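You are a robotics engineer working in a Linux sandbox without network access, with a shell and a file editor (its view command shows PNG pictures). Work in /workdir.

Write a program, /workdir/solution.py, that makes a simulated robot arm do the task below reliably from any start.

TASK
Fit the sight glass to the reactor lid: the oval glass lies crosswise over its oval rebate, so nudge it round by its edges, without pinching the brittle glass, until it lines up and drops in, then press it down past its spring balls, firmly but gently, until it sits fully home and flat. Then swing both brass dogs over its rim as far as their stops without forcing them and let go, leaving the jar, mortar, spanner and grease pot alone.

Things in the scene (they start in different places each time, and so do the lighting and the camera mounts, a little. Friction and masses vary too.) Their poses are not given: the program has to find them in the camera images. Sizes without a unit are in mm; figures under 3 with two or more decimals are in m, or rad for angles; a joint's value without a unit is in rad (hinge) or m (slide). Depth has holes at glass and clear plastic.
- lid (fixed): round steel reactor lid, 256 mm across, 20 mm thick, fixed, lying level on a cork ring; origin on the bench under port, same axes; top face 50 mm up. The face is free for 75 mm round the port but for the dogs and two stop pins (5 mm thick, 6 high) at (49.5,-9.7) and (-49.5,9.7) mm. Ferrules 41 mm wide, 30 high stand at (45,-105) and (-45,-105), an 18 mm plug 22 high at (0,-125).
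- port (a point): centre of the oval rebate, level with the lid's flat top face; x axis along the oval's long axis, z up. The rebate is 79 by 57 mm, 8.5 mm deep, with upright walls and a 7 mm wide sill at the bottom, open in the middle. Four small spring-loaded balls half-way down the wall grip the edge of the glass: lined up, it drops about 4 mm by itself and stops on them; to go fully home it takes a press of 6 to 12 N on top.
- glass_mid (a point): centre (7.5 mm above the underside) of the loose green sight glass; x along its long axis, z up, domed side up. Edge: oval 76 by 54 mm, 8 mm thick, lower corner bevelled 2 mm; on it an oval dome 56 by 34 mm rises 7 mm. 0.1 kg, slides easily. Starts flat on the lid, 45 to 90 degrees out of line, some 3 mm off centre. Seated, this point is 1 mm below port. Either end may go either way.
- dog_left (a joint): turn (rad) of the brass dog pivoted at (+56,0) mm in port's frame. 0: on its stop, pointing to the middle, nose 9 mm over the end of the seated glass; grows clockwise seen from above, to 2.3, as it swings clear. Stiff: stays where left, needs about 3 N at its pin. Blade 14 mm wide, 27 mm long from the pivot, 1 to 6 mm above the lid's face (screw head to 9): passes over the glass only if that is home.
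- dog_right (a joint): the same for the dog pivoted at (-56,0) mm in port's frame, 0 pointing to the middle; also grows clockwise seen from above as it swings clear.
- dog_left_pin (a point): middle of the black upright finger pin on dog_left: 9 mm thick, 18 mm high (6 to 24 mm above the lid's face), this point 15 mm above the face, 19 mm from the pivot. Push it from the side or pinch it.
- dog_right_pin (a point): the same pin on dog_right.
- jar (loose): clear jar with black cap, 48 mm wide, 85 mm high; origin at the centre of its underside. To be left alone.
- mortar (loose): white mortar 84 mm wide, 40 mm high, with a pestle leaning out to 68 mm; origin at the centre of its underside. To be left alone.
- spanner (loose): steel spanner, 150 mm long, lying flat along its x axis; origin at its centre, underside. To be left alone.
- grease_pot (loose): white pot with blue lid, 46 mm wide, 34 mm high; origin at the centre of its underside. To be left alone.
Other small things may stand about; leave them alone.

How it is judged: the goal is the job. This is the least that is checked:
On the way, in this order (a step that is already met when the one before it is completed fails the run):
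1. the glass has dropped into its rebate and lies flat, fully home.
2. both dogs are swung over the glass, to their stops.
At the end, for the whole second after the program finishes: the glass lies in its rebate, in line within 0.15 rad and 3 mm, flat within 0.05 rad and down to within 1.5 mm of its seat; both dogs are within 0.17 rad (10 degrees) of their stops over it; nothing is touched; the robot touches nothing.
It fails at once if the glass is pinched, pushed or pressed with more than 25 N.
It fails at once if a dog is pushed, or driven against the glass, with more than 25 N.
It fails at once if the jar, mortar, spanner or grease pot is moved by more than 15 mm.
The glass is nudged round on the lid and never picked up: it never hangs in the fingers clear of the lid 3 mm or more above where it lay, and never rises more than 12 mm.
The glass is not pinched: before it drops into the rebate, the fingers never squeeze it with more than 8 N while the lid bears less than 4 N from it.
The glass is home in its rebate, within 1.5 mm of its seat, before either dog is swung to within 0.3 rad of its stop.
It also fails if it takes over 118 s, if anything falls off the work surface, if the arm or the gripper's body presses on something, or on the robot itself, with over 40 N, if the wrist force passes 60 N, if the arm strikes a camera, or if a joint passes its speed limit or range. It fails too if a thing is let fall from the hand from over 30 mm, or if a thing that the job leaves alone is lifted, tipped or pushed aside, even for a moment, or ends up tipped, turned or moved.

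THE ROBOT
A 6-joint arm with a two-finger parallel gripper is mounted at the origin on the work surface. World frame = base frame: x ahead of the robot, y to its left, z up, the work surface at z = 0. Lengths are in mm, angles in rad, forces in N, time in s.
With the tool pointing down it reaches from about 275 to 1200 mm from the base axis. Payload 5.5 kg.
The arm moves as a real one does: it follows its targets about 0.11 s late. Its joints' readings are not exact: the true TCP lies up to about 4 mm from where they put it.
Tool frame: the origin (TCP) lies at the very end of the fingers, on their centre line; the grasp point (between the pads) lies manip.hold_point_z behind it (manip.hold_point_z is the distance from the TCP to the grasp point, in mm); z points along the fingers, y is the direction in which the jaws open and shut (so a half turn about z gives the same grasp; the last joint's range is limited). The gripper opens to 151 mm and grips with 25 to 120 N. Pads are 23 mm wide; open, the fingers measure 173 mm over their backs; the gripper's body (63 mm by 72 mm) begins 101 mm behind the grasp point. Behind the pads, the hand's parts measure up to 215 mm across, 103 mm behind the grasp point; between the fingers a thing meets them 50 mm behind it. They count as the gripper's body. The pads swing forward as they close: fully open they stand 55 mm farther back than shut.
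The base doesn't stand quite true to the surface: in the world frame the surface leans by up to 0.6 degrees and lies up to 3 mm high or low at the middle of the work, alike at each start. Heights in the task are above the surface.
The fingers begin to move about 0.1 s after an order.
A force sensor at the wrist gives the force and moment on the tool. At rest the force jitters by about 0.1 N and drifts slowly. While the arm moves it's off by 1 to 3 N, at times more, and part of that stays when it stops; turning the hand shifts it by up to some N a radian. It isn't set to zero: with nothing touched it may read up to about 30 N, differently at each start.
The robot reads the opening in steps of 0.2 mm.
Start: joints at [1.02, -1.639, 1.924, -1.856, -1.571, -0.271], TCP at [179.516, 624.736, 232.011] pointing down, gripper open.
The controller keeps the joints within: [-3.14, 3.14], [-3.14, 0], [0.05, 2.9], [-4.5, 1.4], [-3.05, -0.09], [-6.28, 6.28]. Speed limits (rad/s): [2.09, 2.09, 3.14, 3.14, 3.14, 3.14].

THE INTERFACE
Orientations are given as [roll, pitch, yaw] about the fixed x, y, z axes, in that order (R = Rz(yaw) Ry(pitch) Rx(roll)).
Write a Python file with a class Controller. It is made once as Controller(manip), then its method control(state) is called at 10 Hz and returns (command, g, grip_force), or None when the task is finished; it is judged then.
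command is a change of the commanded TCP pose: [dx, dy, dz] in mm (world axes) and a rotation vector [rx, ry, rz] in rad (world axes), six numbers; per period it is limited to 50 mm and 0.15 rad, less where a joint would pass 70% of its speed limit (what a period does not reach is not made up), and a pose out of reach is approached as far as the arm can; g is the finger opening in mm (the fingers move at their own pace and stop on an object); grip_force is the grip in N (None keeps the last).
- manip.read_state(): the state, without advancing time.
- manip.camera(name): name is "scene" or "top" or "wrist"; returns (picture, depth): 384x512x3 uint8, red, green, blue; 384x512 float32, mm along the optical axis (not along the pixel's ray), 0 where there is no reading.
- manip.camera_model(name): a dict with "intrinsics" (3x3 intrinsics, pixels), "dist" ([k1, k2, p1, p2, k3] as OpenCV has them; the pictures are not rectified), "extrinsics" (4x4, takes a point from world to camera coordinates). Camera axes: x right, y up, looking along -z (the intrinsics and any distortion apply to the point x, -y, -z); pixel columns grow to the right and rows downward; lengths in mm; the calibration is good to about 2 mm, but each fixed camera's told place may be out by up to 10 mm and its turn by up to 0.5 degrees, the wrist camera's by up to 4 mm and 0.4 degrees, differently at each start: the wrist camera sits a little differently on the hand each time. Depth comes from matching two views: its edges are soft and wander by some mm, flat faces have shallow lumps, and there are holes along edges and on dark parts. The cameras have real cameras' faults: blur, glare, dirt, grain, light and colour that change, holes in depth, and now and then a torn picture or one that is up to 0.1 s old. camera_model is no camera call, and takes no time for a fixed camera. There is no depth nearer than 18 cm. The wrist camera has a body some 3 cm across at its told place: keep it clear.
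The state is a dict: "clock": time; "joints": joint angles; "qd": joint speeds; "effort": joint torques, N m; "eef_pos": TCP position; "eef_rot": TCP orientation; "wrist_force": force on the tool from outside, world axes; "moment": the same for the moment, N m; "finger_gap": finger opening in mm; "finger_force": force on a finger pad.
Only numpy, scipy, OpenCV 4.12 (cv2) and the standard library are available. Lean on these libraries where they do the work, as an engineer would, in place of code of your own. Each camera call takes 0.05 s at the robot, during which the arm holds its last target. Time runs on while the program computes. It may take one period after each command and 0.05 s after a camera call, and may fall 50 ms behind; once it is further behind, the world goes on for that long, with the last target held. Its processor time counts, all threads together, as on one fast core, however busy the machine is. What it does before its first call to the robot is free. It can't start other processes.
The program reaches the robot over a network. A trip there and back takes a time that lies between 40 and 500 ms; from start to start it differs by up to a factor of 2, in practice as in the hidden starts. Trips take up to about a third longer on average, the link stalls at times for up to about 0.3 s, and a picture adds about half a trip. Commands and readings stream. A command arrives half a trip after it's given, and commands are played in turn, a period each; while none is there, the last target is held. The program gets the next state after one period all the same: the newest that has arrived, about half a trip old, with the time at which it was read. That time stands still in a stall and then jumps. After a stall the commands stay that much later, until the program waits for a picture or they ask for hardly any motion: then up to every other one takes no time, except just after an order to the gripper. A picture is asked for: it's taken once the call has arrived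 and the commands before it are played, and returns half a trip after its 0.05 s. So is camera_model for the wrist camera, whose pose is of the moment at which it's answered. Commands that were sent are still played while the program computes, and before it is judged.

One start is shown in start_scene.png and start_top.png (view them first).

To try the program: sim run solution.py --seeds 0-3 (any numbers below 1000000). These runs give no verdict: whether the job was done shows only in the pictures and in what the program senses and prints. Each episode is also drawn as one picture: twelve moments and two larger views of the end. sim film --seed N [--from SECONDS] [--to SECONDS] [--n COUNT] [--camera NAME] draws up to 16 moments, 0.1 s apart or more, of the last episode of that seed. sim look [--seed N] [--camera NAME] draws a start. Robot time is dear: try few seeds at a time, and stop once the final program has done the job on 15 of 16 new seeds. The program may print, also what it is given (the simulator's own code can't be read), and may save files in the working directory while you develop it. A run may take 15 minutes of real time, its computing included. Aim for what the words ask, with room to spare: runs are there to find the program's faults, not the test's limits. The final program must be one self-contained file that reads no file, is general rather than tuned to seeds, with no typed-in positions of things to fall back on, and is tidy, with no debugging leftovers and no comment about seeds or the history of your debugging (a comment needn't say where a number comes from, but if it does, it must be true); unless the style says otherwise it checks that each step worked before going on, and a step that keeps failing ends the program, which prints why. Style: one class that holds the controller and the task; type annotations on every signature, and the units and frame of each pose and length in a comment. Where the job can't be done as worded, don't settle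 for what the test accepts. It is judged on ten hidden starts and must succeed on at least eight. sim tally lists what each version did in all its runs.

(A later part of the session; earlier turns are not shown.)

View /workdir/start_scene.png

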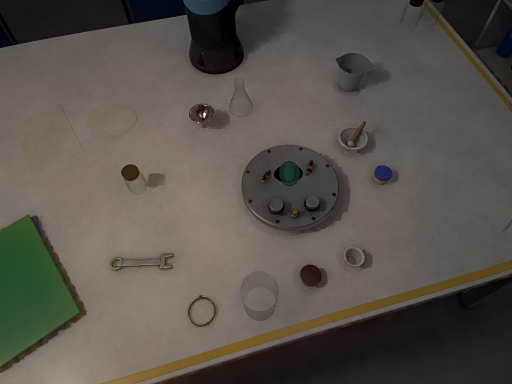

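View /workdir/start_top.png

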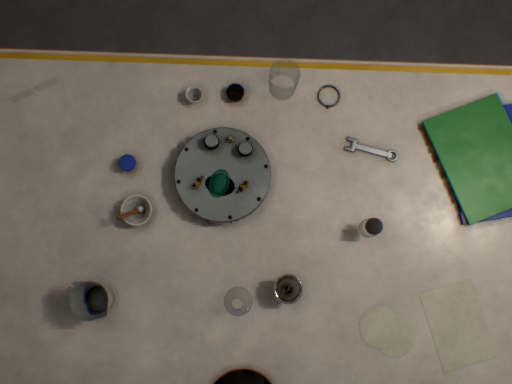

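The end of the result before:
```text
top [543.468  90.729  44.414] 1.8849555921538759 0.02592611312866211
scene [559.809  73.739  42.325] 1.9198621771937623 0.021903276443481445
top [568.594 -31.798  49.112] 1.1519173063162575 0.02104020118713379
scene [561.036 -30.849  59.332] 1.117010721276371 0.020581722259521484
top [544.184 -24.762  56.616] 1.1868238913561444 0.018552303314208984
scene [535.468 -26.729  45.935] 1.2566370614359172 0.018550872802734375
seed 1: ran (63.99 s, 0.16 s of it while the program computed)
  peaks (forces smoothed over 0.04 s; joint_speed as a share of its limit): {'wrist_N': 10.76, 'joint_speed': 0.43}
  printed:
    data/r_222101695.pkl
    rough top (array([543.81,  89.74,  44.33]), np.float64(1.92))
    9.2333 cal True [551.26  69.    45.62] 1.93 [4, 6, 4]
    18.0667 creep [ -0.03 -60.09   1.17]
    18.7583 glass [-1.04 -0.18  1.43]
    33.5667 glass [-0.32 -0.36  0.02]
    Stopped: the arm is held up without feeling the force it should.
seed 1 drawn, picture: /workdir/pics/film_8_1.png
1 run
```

```bash
cd /workdir; cat > dev/pl.py <<'E'
import pickle,glob,numpy as np,sys
np.set_printoptions(precision=2,suppress=True,linewidth=200)
f=sys.argv[1] if sys.argv[1]!='-' else sorted(glob.glob('data/r_*'))[-1]
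d=pickle.load(open(f,'rb')); a,b,k=float(sys.argv[2]),float(sys.argv[3]),int(sys.argv[4])
for st,(p,h),m,n,g in [l for l in d['log'] if a<=l[0]['clock']<=b][::k]:
    print('%.2f'%st['clock'],p,'%.2f'%h,m-p,'F',st['wrist_force']@d['port'][:3,:3],'Mz %.3f ff %.1f gap %.1f'%(st['moment'][2],st['finger_force'],st['finger_gap']),n[-32:])
E
python3 dev/pl.py - 18 50 3
```

View /workdir/pics/film_8_1.png

```text
18.07 [ -0.   -60.     0.72] -3.14 [-0.03 -0.09  0.45] F [0.92 5.38 3.83] Mz -0.057 ff 2.7 gap 0.0 touch_face/creep/creep
18.36 [  0.   -60.01  15.73] -3.14 [ -0.03  -0.1  -15.76] F [1.33 6.29 4.99] Mz -0.057 ff 3.4 gap 0.0 touch_face/lift/move
18.62 [  0.   -60.01  37.3 ] -3.14 [  0.08   0.15 -27.96] F [-1.03  3.48 -2.63] Mz -0.044 ff 0.0 gap 0.0 touch_face/lift/move
18.97 [ -0.04 -57.29  40.  ] -3.08 [-0.01 -2.85 -5.14] F [-0.64  3.13 -1.54] Mz -0.047 ff 0.0 gap 0.0 seat_glass/nudge_round/move
19.27 [ -0.23 -46.41  40.  ] -2.82 [  0.17 -11.54   0.02] F [-1.25  2.76 -2.29] Mz -0.047 ff 0.0 gap 24.9 seat_glass/nudge_round/move
19.55 [ -0.52 -30.1   40.  ] -2.43 [  0.29 -18.84   0.05] F [-1.33  3.07 -2.23] Mz -0.057 ff 0.0 gap 60.0 seat_glass/nudge_round/move
19.85 [ -0.8  -13.78  40.  ] -2.04 [  0.32 -19.46   0.04] F [-2.13  3.52 -2.23] Mz -0.059 ff 0.0 gap 60.0 seat_glass/nudge_round/move
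20.17 [-0.99 -2.9  40.  ] -1.78 [  0.21 -13.12  -0.02] F [-2.52  3.46 -1.42] Mz -0.068 ff 0.0 gap 60.0 seat_glass/nudge_round/move
20.45 [-1.04 -0.18 40.  ] -1.71 [ 0.05 -4.43  0.04] F [-3.35  2.44 -2.74] Mz -0.071 ff 0.0 gap 60.0 seat_glass/nudge_round/settle
20.77 [-1.04 -0.18 40.  ] -1.71 [-0.01 -0.07  0.02] F [-3.68  3.   -1.61] Mz -0.075 ff 0.0 gap 60.0 seat_glass/nudge_round/settle
21.07 [-1.04 -0.18 35.59] -1.71 [-0.02  0.02  4.42] F [-3.44  2.93 -1.73] Mz -0.078 ff 0.0 gap 60.0 seat_glass/nudge_round/move
21.35 [-1.04 -0.18 19.41] -1.71 [-0.06 -0.07 17.79] F [-3.34  3.19 -1.57] Mz -0.080 ff 0.0 gap 60.0 seat_glass/nudge_round/move
21.66 [-1.04 -0.18  6.17] -1.71 [-0.08 -0.07 16.2 ] F [-3.33  2.88 -1.51] Mz -0.078 ff 0.0 gap 60.0 seat_glass/nudge_round/move
21.97 [-1.04 -0.18  4.7 ] -1.71 [0.02 0.1  2.81] F [-3.52  3.22 -2.44] Mz -0.067 ff 0.0 gap 60.0 seat_glass/nudge_round/settle
22.27 [-1.04 -0.18  4.6 ] -1.71 [0.04 0.06 0.04] F [-3.71  2.72 -1.78] Mz -0.073 ff 0.0 gap 60.0 seat_glass/nudge_round/guarded
22.55 [-1.04 -0.18  3.74] -1.71 [-0.02 -0.01  0.92] F [-3.53  2.95 -1.66] Mz -0.079 ff 0.0 gap 60.0 seat_glass/nudge_round/guarded
22.85 [-1.04 -0.18  2.1 ] -1.71 [-0.01 -0.    1.87] F [-3.71  2.74 -1.81] Mz -0.076 ff 0.0 gap 60.0 seat_glass/nudge_round/guarded
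23.15 [-1.04 -0.18  0.37] -1.71 [-0.04 -0.01  2.09] F [-3.38  3.15 -1.51] Mz -0.070 ff 0.0 gap 60.0 seat_glass/nudge_round/guarded
23.44 [-1.04 -0.18 -1.36] -1.71 [ 0.02 -0.    2.12] F [-3.6   2.89 -1.96] Mz -0.077 ff 0.0 gap 60.0 seat_glass/nudge_round/guarded
23.76 [-1.04 -0.18 -2.51] -1.71 [0.   0.   1.44] F [-3.51  2.79 -1.64] Mz -0.075 ff 0.0 gap 60.0 seat_glass/nudge_round/guarded
24.06 [-1.04 -0.18 -2.8 ] -1.73 [0.02 0.02 0.44] F [-3.47  2.89 -2.07] Mz -0.076 ff 0.0 gap 60.0 seat_glass/nudge_round/guarded
24.36 [-1.04 -0.18 -2.8 ] -1.90 [-0.03 -0.    0.03] F [-3.76  3.02 -1.99] Mz -0.067 ff 0.0 gap 60.0 seat_glass/nudge_round/guarded
24.67 [-1.04 -0.18 -2.8 ] -2.12 [-0.02  0.02 -0.01] F [-2.87  3.08 -1.91] Mz -0.066 ff 0.0 gap 60.0 seat_glass/nudge_round/guarded
24.96 [-1.04 -0.18 -2.8 ] -2.22 [ 0.   -0.01  0.01] F [-3.04  3.02 -2.23] Mz -0.077 ff 0.0 gap 60.0 seat_glass/nudge_round/guarded
25.26 [-0.99 -0.17 -2.8 ] -2.27 [-0.05 -0.02  0.03] F [-2.67  3.34 -1.64] Mz -0.068 ff 0.0 gap 60.0 seat_glass/nudge_round/guarded
25.57 [-0.87 -0.15 -2.8 ] -2.40 [-0.11 -0.    0.01] F [-2.44  3.42 -1.8 ] Mz -0.070 ff 0.1 gap 60.0 seat_glass/nudge_round/guarded
25.87 [-0.73 -0.13 -2.8 ] -2.54 [-0.19 -0.02  0.01] F [-1.9   3.35 -1.94] Mz -0.062 ff 0.1 gap 60.0 seat_glass/nudge_round/guarded
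26.14 [-0.59 -0.1  -2.8 ] -2.69 [-0.18 -0.01 -0.  ] F [-2.48  3.74 -2.15] Mz -0.064 ff 0.1 gap 60.0 seat_glass/nudge_round/guarded
26.47 [-0.45 -0.08 -2.8 ] -2.84 [-0.13 -0.04 -0.  ] F [-1.19  3.46 -2.44] Mz -0.054 ff 0.1 gap 60.0 seat_glass/nudge_round/guarded
26.75 [-0.31 -0.05 -2.8 ] -2.98 [-0.16 -0.05  0.01] F [-1.37  3.9  -1.9 ] Mz -0.056 ff 0.1 gap 60.0 seat_glass/nudge_round/guarded
27.07 [-0.17 -0.03 -2.8 ] -3.13 [-0.18 -0.05  0.02] F [-0.94  3.32 -1.42] Mz -0.055 ff 0.1 gap 60.0 seat_glass/nudge_round/guarded
27.34 [-0.05 -0.01 -2.8 ] -3.25 [-0.14 -0.05  0.  ] F [-0.83  2.94 -1.71] Mz -0.048 ff 0.1 gap 60.0 seat_glass/nudge_round/guarded
27.66 [ 0.   0.  -2.8] -3.30 [-0.1  -0.01 -0.02] F [-0.91  3.13 -2.19] Mz -0.046 ff 0.1 gap 60.0 seat_glass/nudge_round/guarded
27.96 [ 0.   0.  -2.8] -3.33 [-0.04 -0.08  0.06] F [-0.55  2.39 -1.76] Mz -0.042 ff 0.3 gap 60.0 seat_glass/nudge_round/guarded
28.26 [ 0.   0.  -2.8] -3.39 [-0.04 -0.05  0.04] F [-0.8   2.66 -2.08] Mz -0.034 ff 0.3 gap 60.0 seat_glass/nudge_round/guarded
28.56 [ 0.   0.  -2.8] -3.47 [-0.01 -0.02  0.01] F [-1.06  2.42 -2.26] Mz -0.031 ff 0.3 gap 60.0 seat_glass/nudge_round/guarded
28.86 [ 0.   0.  -2.8] -3.54 [ 0.    0.01 -0.  ] F [-0.23  2.57 -1.46] Mz -0.035 ff 0.0 gap 60.0 seat_glass/nudge_round/guarded
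29.17 [ 0.   0.  -2.8] -3.61 [-0.02 -0.02  0.02] F [ 0.08  2.41 -1.67] Mz -0.028 ff 0.0 gap 60.0 seat_glass/nudge_round/guarded
29.46 [ 0.   0.  -2.8] -3.65 [-0.03 -0.    0.01] F [-0.19  2.06 -1.69] Mz -0.021 ff 0.1 gap 60.0 seat_glass/nudge_round/guarded
29.72 [ 0.   0.  -2.8] -3.61 [ 0. -0. -0.] F [-0.1   2.01 -1.72] Mz -0.030 ff 0.1 gap 60.0 seat_glass/nudge_round/move
30.06 [ 0.   0.  -2.8] -3.44 [ 0.03 -0.    0.  ] F [-0.14  2.27 -1.42] Mz -0.027 ff 0.0 gap 60.0 seat_glass/nudge_round/move
30.35 [ 0.   0.  -2.8] -3.31 [ 0.01  0.04 -0.03] F [-0.62  2.01 -1.68] Mz -0.036 ff 0.0 gap 60.0 seat_glass/nudge_round/move
30.67 [ 0.   -0.    5.76] -3.29 [-0.   -0.   -8.55] F [-0.06  2.81 -1.66] Mz -0.038 ff 0.0 gap 60.0 seat_glass/nudge_round/lift/move
30.96 [ 0.    0.   31.44] -3.29 [  0.09   0.12 -30.03] F [-0.72  2.64 -2.73] Mz -0.046 ff 0.0 gap 60.0 seat_glass/nudge_round/lift/move
31.27 [ 0.    0.71 40.  ] -3.27 [ -0.02  -0.74 -14.95] F [-0.43  2.37 -1.66] Mz -0.041 ff 0.0 gap 60.0 seat_glass/look_for/move
31.54 [ 0.    7.14 40.  ] -3.09 [-0.16 -7.12 -0.56] F [-0.53  2.56 -1.66] Mz -0.044 ff 0.0 gap 60.0 seat_glass/look_for/move
31.86 [-0.   19.29 40.  ] -2.74 [ -0.09 -14.41   0.05] F [-0.92  3.46 -1.7 ] Mz -0.049 ff 0.0 gap 60.0 seat_glass/look_for/move
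32.16 [-0.   32.14 40.  ] -2.37 [ -0.01 -16.38  -0.  ] F [-1.49  3.32 -2.27] Mz -0.051 ff 0.0 gap 60.0 seat_glass/look_for/move
32.47 [ 0. 45. 40.] -2.00 [ -0.02 -16.06   0.03] F [-2.06  3.61 -1.98] Mz -0.065 ff 0.0 gap 60.0 seat_glass/look_for/move
32.75 [-0.   55.71 40.  ] -1.69 [  0.   -14.63   0.01] F [-2.92  4.05 -1.06] Mz -0.071 ff 0.0 gap 60.0 seat_glass/look_for/move
33.07 [ 0. 60. 40.] -1.57 [-0.01 -6.51  0.01] F [-3.13  3.3  -1.77] Mz -0.069 ff 0.0 gap 60.0 seat_glass/look_for/move
33.36 [ 0. 60. 40.] -1.57 [ 0.02 -0.71 -0.01] F [-3.65  2.87 -1.83] Mz -0.068 ff 0.0 gap 60.0 _glass/look_for/look/look/settle
34.08 [-0.03 54.97 40.  ] -1.57 [ 0.03  5.04 -0.01] F [-3.84  2.93 -1.7 ] Mz -0.071 ff 0.0 gap 60.0 seat_glass/press/move
34.37 [-0.24 14.73 40.  ] -1.57 [ 0.22 38.99 -0.  ] F [-4.15  4.   -1.78] Mz -0.066 ff 0.0 gap 44.5 seat_glass/press/move
34.66 [-0.32 -0.36 40.  ] -1.57 [-0.02 19.26  0.14] F [-3.91  1.86 -1.78] Mz -0.074 ff 0.0 gap 0.2 seat_glass/press/settle
34.96 [-0.32 -0.36 40.  ] -1.57 [-0.03  0.26  0.02] F [-4.05  2.72 -1.67] Mz -0.076 ff 0.0 gap 0.0 seat_glass/press/settle
35.27 [-0.32 -0.36 35.2 ] -1.57 [0.01 0.04 4.77] F [-3.76  2.83 -1.53] Mz -0.080 ff 0.0 gap 0.0 seat_glass/press/move
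35.58 [-0.32 -0.36 20.8 ] -1.57 [-0.09 -0.09 14.42] F [-3.77  2.84 -1.41] Mz -0.076 ff 0.0 gap -0.0 seat_glass/press/move
35.86 [-0.32 -0.36 16.  ] -1.57 [-0.03  0.02  6.15] F [-3.48  2.63 -1.99] Mz -0.066 ff 0.0 gap 0.0 t_glass/press/creep/creep/settle
36.17 [-0.32 -0.36 16.  ] -1.57 [0.01 0.04 0.03] F [-3.84  2.74 -1.81] Mz -0.072 ff 0.0 gap 0.0 t_glass/press/creep/creep/settle
36.46 [-0.32 -0.36 16.  ] -1.57 [-0.02  0.   -0.  ] F [-3.67  2.86 -1.47] Mz -0.075 ff 0.0 gap -0.0 seat_glass/press/creep/creep
36.77 [-0.32 -0.36 15.66] -1.57 [0.   0.01 0.34] F [-3.67  2.69 -1.76] Mz -0.080 ff 0.0 gap 0.0 seat_glass/press/creep/creep
37.08 [-0.32 -0.36 15.41] -1.57 [0.02 0.02 0.25] F [-3.8   2.8  -1.43] Mz -0.077 ff 0.0 gap 0.0 seat_glass/press/creep/creep
37.37 [-0.32 -0.36 15.07] -1.57 [0.01 0.01 0.33] F [-3.5   2.64 -1.55] Mz -0.075 ff 0.0 gap 0.0 seat_glass/press/creep/creep
37.67 [-0.32 -0.36 14.75] -1.57 [ 0.   -0.03  0.37] F [-3.85  2.73 -1.81] Mz -0.076 ff 0.0 gap -0.0 seat_glass/press/creep/creep
37.95 [-0.32 -0.36 14.45] -1.57 [ 0.01 -0.    0.33] F [-3.63  2.74 -1.64] Mz -0.072 ff 0.0 gap 0.0 seat_glass/press/creep/creep
38.27 [-0.32 -0.36 14.14] -1.57 [-0.01 -0.01  0.36] F [-3.79  2.78 -1.77] Mz -0.070 ff 0.0 gap -0.0 seat_glass/press/creep/creep
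38.57 [-0.32 -0.36 13.82] -1.57 [-0.01 -0.01  0.35] F [-4.14  2.62 -1.71] Mz -0.072 ff 0.0 gap 0.0 seat_glass/press/creep/creep
38.88 [-0.32 -0.36 13.5 ] -1.57 [ 0.01 -0.    0.33] F [-4.13  2.55 -1.53] Mz -0.075 ff 0.0 gap 0.0 seat_glass/press/creep/creep
39.17 [-0.32 -0.36 13.33] -1.57 [-0.01 -0.01  0.21] F [-3.74  2.5  -1.55] Mz -0.071 ff 0.0 gap 0.0 seat_glass/press/creep/creep
39.47 [-0.32 -0.36 13.  ] -1.57 [-0.01 -0.01  0.35] F [-3.73  2.79 -1.63] Mz -0.068 ff 0.0 gap 0.0 seat_glass/press/creep/creep
39.75 [-0.32 -0.36 12.68] -1.57 [0.01 0.   0.36] F [-3.76  2.76 -1.6 ] Mz -0.075 ff 0.0 gap 0.0 seat_glass/press/creep/creep
40.06 [-0.32 -0.36 12.4 ] -1.57 [0.02 0.04 0.29] F [-3.61  2.65 -1.85] Mz -0.069 ff 0.0 gap 0.0 seat_glass/press/creep/creep
40.35 [-0.32 -0.36 12.14] -1.57 [-0.02 -0.01  0.33] F [-3.85  2.88 -1.63] Mz -0.073 ff 0.0 gap 0.0 seat_glass/press/creep/creep
40.67 [-0.32 -0.36 11.8 ] -1.57 [0.   0.01 0.31] F [-3.71  2.92 -1.47] Mz -0.071 ff 0.0 gap 0.0 seat_glass/press/creep/creep
40.97 [-0.32 -0.36 11.49] -1.57 [-0.05 -0.02  0.37] F [-3.61  2.69 -1.64] Mz -0.068 ff 0.0 gap -0.0 seat_glass/press/creep/creep
41.26 [-0.32 -0.36 11.19] -1.57 [-0.01  0.01  0.34] F [-3.85  2.63 -1.64] Mz -0.066 ff 0.0 gap -0.0 seat_glass/press/creep/creep
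41.57 [-0.32 -0.36 10.87] -1.57 [-0.01  0.    0.32] F [-3.57  2.68 -1.25] Mz -0.072 ff 0.0 gap 0.0 seat_glass/press/creep/creep
41.85 [-0.32 -0.36 10.54] -1.57 [0.   0.03 0.34] F [-3.52  2.72 -1.57] Mz -0.077 ff 0.0 gap -0.0 seat_glass/press/creep/creep
42.17 [-0.32 -0.36 10.24] -1.57 [-0.03 -0.02  0.35] F [-3.57  2.77 -1.49] Mz -0.074 ff 0.0 gap 0.0 seat_glass/press/creep/creep
42.47 [-0.32 -0.36  9.92] -1.57 [0.01 0.01 0.34] F [-3.65  2.76 -1.61] Mz -0.079 ff 0.0 gap 0.0 seat_glass/press/creep/creep
42.75 [-0.32 -0.36  9.62] -1.57 [0.   0.01 0.32] F [-3.77  2.84 -1.65] Mz -0.072 ff 0.0 gap 0.0 seat_glass/press/creep/creep
43.08 [-0.32 -0.36  9.28] -1.57 [-0.02  0.    0.35] F [-3.78  2.87 -1.72] Mz -0.074 ff 0.0 gap 0.0 seat_glass/press/creep/creep
43.38 [-0.32 -0.36  8.97] -1.57 [-0.    0.01  0.31] F [-3.78  2.98 -1.63] Mz -0.071 ff 0.0 gap 0.0 seat_glass/press/creep/creep
43.67 [-0.32 -0.36  8.65] -1.57 [ 0.01 -0.    0.33] F [-3.62  2.74 -1.86] Mz -0.073 ff 0.0 gap 0.0 seat_glass/press/creep/creep
43.98 [-0.32 -0.36  8.34] -1.57 [-0.01  0.    0.33] F [-4.    2.72 -1.75] Mz -0.076 ff 0.0 gap 0.0 seat_glass/press/creep/creep
44.27 [-0.32 -0.36  8.02] -1.57 [-0.   -0.02  0.35] F [-3.74  2.75 -1.78] Mz -0.071 ff 0.0 gap -0.0 seat_glass/press/creep/creep
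44.57 [-0.32 -0.36  7.73] -1.57 [ 0.01 -0.02  0.34] F [-3.91  2.5  -1.31] Mz -0.080 ff 0.1 gap -0.0 seat_glass/press/creep/creep
44.85 [-0.32 -0.36  7.5 ] -1.57 [-0.04 -0.07  0.36] F [-3.75  3.13 -0.25] Mz -0.078 ff 0.9 gap -0.0 seat_glass/press/creep/creep
45.13 [-0.32 -0.36  7.26] -1.57 [-0.06 -0.13  0.42] F [-3.3   3.39  1.51] Mz -0.084 ff 1.6 gap -0.0 seat_glass/press/creep/creep
45.47 [-0.32 -0.36  7.12] -1.57 [-0.07 -0.19  0.4 ] F [-2.76  3.95  3.52] Mz -0.080 ff 2.6 gap -0.0 seat_glass/press/creep/creep
45.77 [-0.32 -0.36  7.02] -1.57 [-0.06 -0.1   0.25] F [-3.91  2.85 -0.73] Mz -0.079 ff 0.6 gap 0.0 seat_glass/press/creep/creep
46.07 [-0.32 -0.36  6.73] -1.57 [-0.09 -0.14  0.43] F [-3.83  2.86 -0.23] Mz -0.082 ff 0.7 gap 0.0 seat_glass/press/creep/creep
46.38 [-0.32 -0.36  6.57] -1.57 [-0.14 -0.2   0.41] F [-3.69  3.01  0.98] Mz -0.073 ff 1.4 gap 0.0 seat_glass/press/creep/creep
46.66 [-0.32 -0.36  6.43] -1.57 [-0.12 -0.23  0.38] F [-3.85  2.94  0.52] Mz -0.086 ff 1.1 gap 0.0 seat_glass/press/creep/creep
46.97 [-0.32 -0.36  6.19] -1.57 [-0.1  -0.14  0.4 ] F [-4.13  2.65 -0.5 ] Mz -0.079 ff 0.5 gap -0.0 seat_glass/press/creep/creep
47.25 [-0.32 -0.36  5.94] -1.57 [-0.02 -0.06  0.36] F [-3.67  2.44 -1.13] Mz -0.074 ff 0.3 gap -0.0 seat_glass/press/creep/creep
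47.55 [-0.32 -0.36  5.69] -1.57 [-0.02 -0.08  0.38] F [-4.01  2.58 -0.98] Mz -0.079 ff 0.3 gap 0.0 seat_glass/press/creep/creep
47.87 [-0.32 -0.36  5.44] -1.57 [-0.07 -0.09  0.35] F [-3.7   2.61 -0.51] Mz -0.076 ff 0.5 gap 0.0 seat_glass/press/creep/creep
48.17 [-0.32 -0.36  5.28] -1.57 [-0.07 -0.17  0.36] F [-3.2   3.49  2.29] Mz -0.063 ff 2.0 gap 0.0 seat_glass/press/creep/creep
48.48 [-0.32 -0.36  5.17] -1.57 [-0.09 -0.22  0.41] F [-2.67  4.58  5.08] Mz -0.064 ff 3.3 gap 0.0 seat_glass/press/creep/creep
48.75 [-0.32 -0.36  5.11] -1.57 [-0.18 -0.3   0.46] F [-2.35  4.78  6.27] Mz -0.066 ff 3.8 gap 0.0 seat_glass/press/creep/creep
49.08 [-0.32 -0.36  5.06] -1.57 [-0.21 -0.33  0.49] F [-2.39  4.87  6.76] Mz -0.064 ff 4.1 gap 0.0 seat_glass/press/creep/creep
49.37 [-0.32 -0.36  5.06] -1.57 [-0.17 -0.34  0.47] F [-2.69  4.85  7.03] Mz -0.074 ff 4.3 gap 0.0 seat_glass/press/creep/creep
49.67 [-0.32 -0.36  5.06] -1.57 [-0.18 -0.37  0.46] F [-2.55  4.99  7.31] Mz -0.069 ff 4.3 gap 0.0 seat_glass/press/creep/creep
49.97 [-0.32 -0.36  5.06] -1.57 [-0.18 -0.37  0.49] F [-2.53  4.92  7.3 ] Mz -0.064 ff 4.4 gap 0.0 seat_glass/press/creep/creep
```

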